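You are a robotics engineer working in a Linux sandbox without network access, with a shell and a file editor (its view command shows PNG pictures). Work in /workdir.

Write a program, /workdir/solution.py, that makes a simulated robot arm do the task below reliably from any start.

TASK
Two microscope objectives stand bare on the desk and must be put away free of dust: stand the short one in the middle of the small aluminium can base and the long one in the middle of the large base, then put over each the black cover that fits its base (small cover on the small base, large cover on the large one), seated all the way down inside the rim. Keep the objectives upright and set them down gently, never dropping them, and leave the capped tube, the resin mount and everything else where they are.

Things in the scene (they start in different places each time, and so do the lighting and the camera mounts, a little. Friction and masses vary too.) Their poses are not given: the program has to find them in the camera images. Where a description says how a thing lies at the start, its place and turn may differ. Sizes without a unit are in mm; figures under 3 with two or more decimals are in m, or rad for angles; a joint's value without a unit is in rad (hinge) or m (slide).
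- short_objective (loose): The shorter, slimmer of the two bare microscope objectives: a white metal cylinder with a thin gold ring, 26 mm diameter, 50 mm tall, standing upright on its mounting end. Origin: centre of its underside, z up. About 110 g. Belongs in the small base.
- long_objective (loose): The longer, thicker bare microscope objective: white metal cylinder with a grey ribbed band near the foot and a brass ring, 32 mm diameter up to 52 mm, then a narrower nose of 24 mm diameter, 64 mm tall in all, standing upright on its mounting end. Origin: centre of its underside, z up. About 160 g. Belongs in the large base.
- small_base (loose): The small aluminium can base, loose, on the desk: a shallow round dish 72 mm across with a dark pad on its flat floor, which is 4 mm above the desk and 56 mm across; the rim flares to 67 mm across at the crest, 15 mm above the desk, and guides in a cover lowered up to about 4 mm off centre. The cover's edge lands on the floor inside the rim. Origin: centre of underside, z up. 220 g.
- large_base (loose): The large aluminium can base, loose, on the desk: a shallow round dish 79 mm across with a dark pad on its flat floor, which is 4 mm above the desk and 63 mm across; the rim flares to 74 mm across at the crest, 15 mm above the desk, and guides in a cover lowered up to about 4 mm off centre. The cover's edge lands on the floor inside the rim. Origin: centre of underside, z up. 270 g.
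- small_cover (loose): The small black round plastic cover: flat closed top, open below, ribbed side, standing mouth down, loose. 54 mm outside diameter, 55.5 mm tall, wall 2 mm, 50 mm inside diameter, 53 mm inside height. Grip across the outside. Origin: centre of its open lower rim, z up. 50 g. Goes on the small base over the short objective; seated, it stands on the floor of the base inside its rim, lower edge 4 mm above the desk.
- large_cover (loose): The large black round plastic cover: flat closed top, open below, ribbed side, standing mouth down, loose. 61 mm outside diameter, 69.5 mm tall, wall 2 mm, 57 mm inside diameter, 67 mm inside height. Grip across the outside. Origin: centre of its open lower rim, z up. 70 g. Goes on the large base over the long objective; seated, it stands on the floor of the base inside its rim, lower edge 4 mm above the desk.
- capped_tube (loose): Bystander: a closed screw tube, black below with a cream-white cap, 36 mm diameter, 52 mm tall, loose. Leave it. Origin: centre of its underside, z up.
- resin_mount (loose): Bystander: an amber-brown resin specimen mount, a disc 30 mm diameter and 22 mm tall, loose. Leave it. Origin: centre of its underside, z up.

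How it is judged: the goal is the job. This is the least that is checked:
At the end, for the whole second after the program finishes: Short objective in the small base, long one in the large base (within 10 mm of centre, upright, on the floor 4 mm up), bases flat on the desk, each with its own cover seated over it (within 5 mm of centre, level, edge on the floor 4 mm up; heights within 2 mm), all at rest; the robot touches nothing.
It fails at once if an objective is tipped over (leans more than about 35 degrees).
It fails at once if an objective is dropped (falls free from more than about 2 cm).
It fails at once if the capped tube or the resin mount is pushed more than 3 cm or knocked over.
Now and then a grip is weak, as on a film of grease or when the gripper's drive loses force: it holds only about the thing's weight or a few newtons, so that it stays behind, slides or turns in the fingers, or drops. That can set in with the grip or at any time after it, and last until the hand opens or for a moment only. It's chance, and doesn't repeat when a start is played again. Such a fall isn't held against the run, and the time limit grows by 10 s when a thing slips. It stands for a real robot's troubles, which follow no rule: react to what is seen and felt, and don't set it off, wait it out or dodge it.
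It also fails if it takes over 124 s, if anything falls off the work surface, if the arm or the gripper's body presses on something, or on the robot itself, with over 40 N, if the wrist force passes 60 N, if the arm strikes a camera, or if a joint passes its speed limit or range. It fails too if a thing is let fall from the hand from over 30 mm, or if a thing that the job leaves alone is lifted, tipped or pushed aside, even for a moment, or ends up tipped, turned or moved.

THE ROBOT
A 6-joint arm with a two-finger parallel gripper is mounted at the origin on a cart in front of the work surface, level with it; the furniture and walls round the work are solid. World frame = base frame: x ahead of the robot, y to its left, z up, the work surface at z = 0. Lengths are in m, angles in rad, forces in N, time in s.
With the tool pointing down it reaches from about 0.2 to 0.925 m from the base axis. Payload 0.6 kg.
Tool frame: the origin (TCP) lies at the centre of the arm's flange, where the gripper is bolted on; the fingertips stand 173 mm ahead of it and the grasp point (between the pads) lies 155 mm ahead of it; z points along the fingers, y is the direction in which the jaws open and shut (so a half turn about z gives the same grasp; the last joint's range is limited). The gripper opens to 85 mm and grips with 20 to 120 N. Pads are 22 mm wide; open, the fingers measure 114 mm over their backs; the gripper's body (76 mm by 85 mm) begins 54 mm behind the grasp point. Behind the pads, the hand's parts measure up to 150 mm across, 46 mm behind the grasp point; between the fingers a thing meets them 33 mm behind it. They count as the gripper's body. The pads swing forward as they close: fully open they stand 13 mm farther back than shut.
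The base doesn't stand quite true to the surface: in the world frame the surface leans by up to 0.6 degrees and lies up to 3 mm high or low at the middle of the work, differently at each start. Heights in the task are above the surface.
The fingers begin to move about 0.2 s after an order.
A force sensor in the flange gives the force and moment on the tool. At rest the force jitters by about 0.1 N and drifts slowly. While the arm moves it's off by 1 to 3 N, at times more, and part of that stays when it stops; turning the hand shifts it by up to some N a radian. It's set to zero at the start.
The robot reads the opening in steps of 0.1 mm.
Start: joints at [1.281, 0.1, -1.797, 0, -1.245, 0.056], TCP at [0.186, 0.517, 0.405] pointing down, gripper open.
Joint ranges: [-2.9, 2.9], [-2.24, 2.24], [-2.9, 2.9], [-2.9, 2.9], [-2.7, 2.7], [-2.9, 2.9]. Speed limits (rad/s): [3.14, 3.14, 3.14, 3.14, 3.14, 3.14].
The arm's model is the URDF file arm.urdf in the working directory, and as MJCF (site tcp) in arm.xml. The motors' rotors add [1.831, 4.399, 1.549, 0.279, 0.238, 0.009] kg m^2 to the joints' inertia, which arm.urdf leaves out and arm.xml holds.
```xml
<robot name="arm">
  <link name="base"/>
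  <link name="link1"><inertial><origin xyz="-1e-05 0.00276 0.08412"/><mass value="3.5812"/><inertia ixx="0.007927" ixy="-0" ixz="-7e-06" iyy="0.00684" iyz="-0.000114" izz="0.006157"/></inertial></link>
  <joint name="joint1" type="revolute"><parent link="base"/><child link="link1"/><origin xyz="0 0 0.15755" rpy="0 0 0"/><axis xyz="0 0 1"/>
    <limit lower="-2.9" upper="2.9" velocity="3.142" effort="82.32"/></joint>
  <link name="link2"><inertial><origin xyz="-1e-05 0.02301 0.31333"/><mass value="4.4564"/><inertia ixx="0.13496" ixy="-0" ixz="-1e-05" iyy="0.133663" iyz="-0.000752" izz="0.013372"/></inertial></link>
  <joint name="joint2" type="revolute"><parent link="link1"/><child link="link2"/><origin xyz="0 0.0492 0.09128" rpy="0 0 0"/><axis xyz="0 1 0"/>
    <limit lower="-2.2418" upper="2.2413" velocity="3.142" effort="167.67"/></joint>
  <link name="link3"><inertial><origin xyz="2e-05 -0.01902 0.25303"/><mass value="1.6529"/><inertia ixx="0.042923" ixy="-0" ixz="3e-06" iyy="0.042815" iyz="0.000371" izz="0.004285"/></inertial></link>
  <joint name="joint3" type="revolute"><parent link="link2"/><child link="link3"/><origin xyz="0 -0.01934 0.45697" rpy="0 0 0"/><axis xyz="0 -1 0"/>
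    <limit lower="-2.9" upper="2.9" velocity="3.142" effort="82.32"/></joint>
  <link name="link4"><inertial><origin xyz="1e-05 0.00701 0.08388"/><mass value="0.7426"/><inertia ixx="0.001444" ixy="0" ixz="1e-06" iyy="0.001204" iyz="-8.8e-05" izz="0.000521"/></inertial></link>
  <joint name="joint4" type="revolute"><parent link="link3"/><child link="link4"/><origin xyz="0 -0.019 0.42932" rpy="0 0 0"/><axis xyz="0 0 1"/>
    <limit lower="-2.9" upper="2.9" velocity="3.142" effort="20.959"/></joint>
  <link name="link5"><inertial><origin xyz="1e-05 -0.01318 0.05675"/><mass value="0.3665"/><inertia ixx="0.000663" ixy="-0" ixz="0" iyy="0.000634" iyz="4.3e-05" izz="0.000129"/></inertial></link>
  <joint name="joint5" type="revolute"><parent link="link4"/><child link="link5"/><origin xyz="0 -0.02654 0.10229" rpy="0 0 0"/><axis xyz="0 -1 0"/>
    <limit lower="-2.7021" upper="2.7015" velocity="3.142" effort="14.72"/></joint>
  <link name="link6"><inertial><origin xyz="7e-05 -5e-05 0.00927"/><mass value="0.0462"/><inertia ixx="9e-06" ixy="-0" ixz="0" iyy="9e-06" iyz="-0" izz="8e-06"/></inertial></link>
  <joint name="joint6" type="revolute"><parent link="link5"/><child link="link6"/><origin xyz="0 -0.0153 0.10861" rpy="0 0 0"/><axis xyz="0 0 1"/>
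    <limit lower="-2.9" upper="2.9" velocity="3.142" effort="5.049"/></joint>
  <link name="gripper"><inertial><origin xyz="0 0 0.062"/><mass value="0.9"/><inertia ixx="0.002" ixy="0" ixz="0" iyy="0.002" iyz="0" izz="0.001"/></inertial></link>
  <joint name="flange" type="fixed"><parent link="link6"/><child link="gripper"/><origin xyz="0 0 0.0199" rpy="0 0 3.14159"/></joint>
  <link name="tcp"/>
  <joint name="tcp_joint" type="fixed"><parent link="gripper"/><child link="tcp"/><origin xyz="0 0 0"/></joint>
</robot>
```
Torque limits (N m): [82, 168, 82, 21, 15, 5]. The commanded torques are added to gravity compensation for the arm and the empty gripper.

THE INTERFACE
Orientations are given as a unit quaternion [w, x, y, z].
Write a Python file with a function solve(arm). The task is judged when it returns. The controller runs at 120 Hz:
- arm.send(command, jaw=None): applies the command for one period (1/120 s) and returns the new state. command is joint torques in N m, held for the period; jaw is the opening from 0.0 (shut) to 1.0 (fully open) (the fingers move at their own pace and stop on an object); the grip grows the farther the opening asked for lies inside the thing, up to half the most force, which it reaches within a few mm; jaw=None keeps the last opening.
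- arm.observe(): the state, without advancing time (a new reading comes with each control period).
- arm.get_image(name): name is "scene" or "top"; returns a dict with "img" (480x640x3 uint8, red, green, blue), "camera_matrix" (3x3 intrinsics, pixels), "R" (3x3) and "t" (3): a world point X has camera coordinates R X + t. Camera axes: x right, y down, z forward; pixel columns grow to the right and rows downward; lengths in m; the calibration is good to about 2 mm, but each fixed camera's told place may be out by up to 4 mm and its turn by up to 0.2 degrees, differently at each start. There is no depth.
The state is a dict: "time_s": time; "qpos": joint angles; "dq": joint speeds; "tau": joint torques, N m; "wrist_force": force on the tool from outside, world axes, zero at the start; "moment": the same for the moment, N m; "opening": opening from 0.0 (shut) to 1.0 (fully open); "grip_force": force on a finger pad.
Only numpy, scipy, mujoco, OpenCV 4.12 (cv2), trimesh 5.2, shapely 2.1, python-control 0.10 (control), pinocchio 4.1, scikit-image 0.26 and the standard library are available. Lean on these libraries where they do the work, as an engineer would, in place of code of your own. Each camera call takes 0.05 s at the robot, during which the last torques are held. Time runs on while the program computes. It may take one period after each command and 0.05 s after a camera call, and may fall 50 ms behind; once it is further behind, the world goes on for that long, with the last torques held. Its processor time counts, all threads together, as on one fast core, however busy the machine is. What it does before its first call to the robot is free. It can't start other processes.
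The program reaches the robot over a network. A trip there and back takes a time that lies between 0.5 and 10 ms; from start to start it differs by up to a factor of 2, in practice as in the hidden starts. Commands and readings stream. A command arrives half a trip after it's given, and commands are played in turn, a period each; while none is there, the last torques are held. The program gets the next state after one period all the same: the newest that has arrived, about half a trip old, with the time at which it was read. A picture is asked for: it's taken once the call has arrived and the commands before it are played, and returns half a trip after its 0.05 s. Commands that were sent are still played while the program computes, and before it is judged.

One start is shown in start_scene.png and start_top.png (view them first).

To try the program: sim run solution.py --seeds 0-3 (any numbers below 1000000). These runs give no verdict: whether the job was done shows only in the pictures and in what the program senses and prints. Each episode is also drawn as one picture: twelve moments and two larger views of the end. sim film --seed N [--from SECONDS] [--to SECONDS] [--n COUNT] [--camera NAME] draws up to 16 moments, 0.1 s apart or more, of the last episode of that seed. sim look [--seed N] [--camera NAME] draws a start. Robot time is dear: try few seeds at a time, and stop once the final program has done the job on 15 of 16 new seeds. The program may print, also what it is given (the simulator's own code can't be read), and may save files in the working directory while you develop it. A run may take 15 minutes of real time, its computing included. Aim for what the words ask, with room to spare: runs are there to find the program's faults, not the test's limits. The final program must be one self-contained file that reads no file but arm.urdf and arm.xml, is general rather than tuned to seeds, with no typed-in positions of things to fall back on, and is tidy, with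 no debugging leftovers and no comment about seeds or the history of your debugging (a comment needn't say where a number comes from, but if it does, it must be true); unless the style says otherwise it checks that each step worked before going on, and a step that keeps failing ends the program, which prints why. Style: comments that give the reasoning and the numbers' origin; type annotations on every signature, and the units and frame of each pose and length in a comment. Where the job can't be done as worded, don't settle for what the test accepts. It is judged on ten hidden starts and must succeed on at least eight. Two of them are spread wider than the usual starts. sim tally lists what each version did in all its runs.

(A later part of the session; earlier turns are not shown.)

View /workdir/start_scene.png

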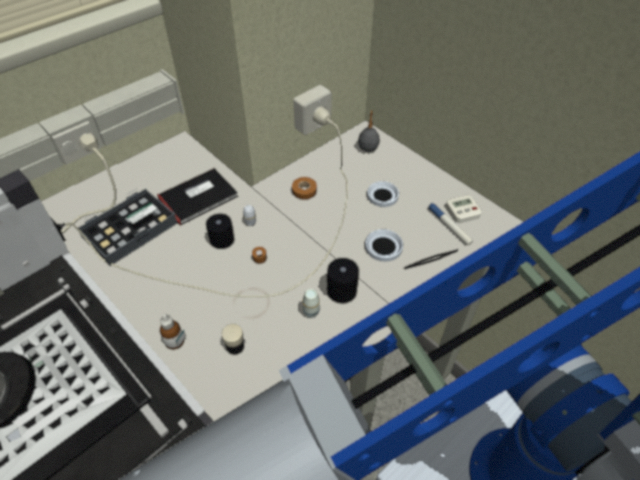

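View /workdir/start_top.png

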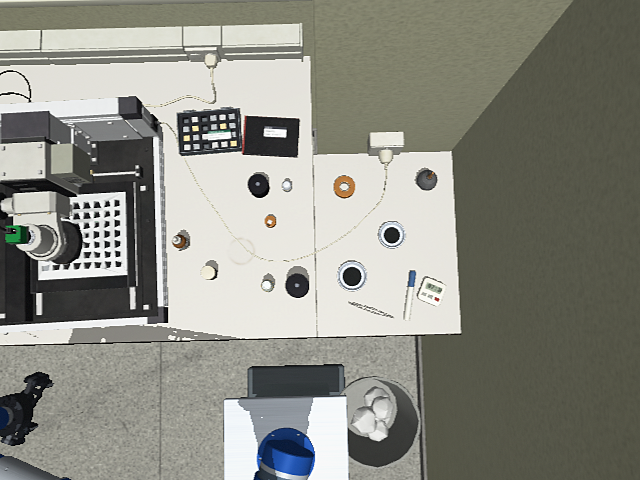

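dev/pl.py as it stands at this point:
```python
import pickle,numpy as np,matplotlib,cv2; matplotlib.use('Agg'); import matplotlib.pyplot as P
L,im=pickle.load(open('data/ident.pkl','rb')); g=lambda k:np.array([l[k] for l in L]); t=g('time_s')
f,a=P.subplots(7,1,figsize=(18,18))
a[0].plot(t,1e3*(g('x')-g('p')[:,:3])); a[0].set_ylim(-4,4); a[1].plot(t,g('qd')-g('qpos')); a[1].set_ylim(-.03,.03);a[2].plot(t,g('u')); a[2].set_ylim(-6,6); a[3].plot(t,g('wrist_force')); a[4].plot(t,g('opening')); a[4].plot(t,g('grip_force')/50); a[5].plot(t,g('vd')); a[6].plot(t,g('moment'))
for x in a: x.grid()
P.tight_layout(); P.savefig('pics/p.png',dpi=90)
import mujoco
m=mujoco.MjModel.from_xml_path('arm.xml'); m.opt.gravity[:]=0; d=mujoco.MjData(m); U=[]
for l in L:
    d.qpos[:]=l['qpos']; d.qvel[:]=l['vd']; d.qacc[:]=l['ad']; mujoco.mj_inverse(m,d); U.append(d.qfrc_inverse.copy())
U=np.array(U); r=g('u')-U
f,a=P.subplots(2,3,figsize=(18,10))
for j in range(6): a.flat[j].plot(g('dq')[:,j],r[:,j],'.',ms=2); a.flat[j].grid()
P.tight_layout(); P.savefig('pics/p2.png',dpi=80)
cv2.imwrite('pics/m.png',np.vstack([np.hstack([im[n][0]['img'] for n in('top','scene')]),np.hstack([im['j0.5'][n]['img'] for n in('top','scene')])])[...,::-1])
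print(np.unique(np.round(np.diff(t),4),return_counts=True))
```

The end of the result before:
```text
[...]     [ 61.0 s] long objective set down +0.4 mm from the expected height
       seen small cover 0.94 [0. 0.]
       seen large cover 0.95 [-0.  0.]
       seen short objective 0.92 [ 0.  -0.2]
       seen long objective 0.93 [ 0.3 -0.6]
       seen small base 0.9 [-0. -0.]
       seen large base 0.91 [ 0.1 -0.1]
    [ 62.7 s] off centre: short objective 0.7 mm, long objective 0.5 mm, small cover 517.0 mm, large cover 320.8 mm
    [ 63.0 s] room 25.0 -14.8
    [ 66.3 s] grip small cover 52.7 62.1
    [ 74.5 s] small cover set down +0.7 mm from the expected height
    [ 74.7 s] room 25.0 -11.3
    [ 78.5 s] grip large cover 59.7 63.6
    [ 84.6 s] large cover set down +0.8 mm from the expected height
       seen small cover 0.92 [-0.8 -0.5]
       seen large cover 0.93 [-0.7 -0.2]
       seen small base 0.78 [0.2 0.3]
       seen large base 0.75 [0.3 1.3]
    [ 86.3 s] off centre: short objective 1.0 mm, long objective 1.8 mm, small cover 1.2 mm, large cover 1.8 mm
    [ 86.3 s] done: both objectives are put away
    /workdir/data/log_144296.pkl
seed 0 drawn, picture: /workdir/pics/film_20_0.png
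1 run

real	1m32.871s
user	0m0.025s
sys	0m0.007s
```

```bash
cd /workdir; cat > dev/pl.py <<'E'
import pickle,sys,numpy as np,matplotlib; matplotlib.use('Agg'); import matplotlib.pyplot as P
L,I=pickle.load(open(sys.argv[1],'rb')); t=L['time_s']; W=[tuple(map(float,w.split('-'))) for w in sys.argv[2:]]
import mujoco
m=mujoco.MjModel.from_xml_path('arm.xml'); d=mujoco.MjData(m); X=[]
for q in L['qpos']:
    d.qpos[:]=q; mujoco.mj_kinematics(m,d); X.append(d.site_xpos[0]+.155*d.site_xmat[0].reshape(3,3)[:,2])
X=np.array(X)
f,A=P.subplots(6,len(W),figsize=(19,14),squeeze=False)
for a,(t0,t1) in zip(A.T,W):
    k=(t>t0)&(t<t1); T=t[k]
    a[0].plot(T,1e3*X[k,2]); a[1].plot(T,1e3*(X[k]-L['pose'][k,:3])); a[2].plot(T,L['wrist_force'][k]-L['wrist_force'][k][0]); a[3].plot(T,85*L['opening'][k]); a[3].plot(T,85*L['jaw'][k]); a[4].plot(T,L['grip_force'][k]); a[5].plot(T,L['moment'][k]-L['moment'][k][0])
    for x,n in zip(a,'z err F gap grip M'.split()): x.grid(); x.set_ylabel(n)
P.tight_layout(); P.savefig('pics/p.png',dpi=90)
E
python dev/pl.py data/log_144296.pkl 35.5-44.5 47.5-50.5 71-75
```

View /workdir/pics/p.png

View /workdir/pics/film_20_0.png

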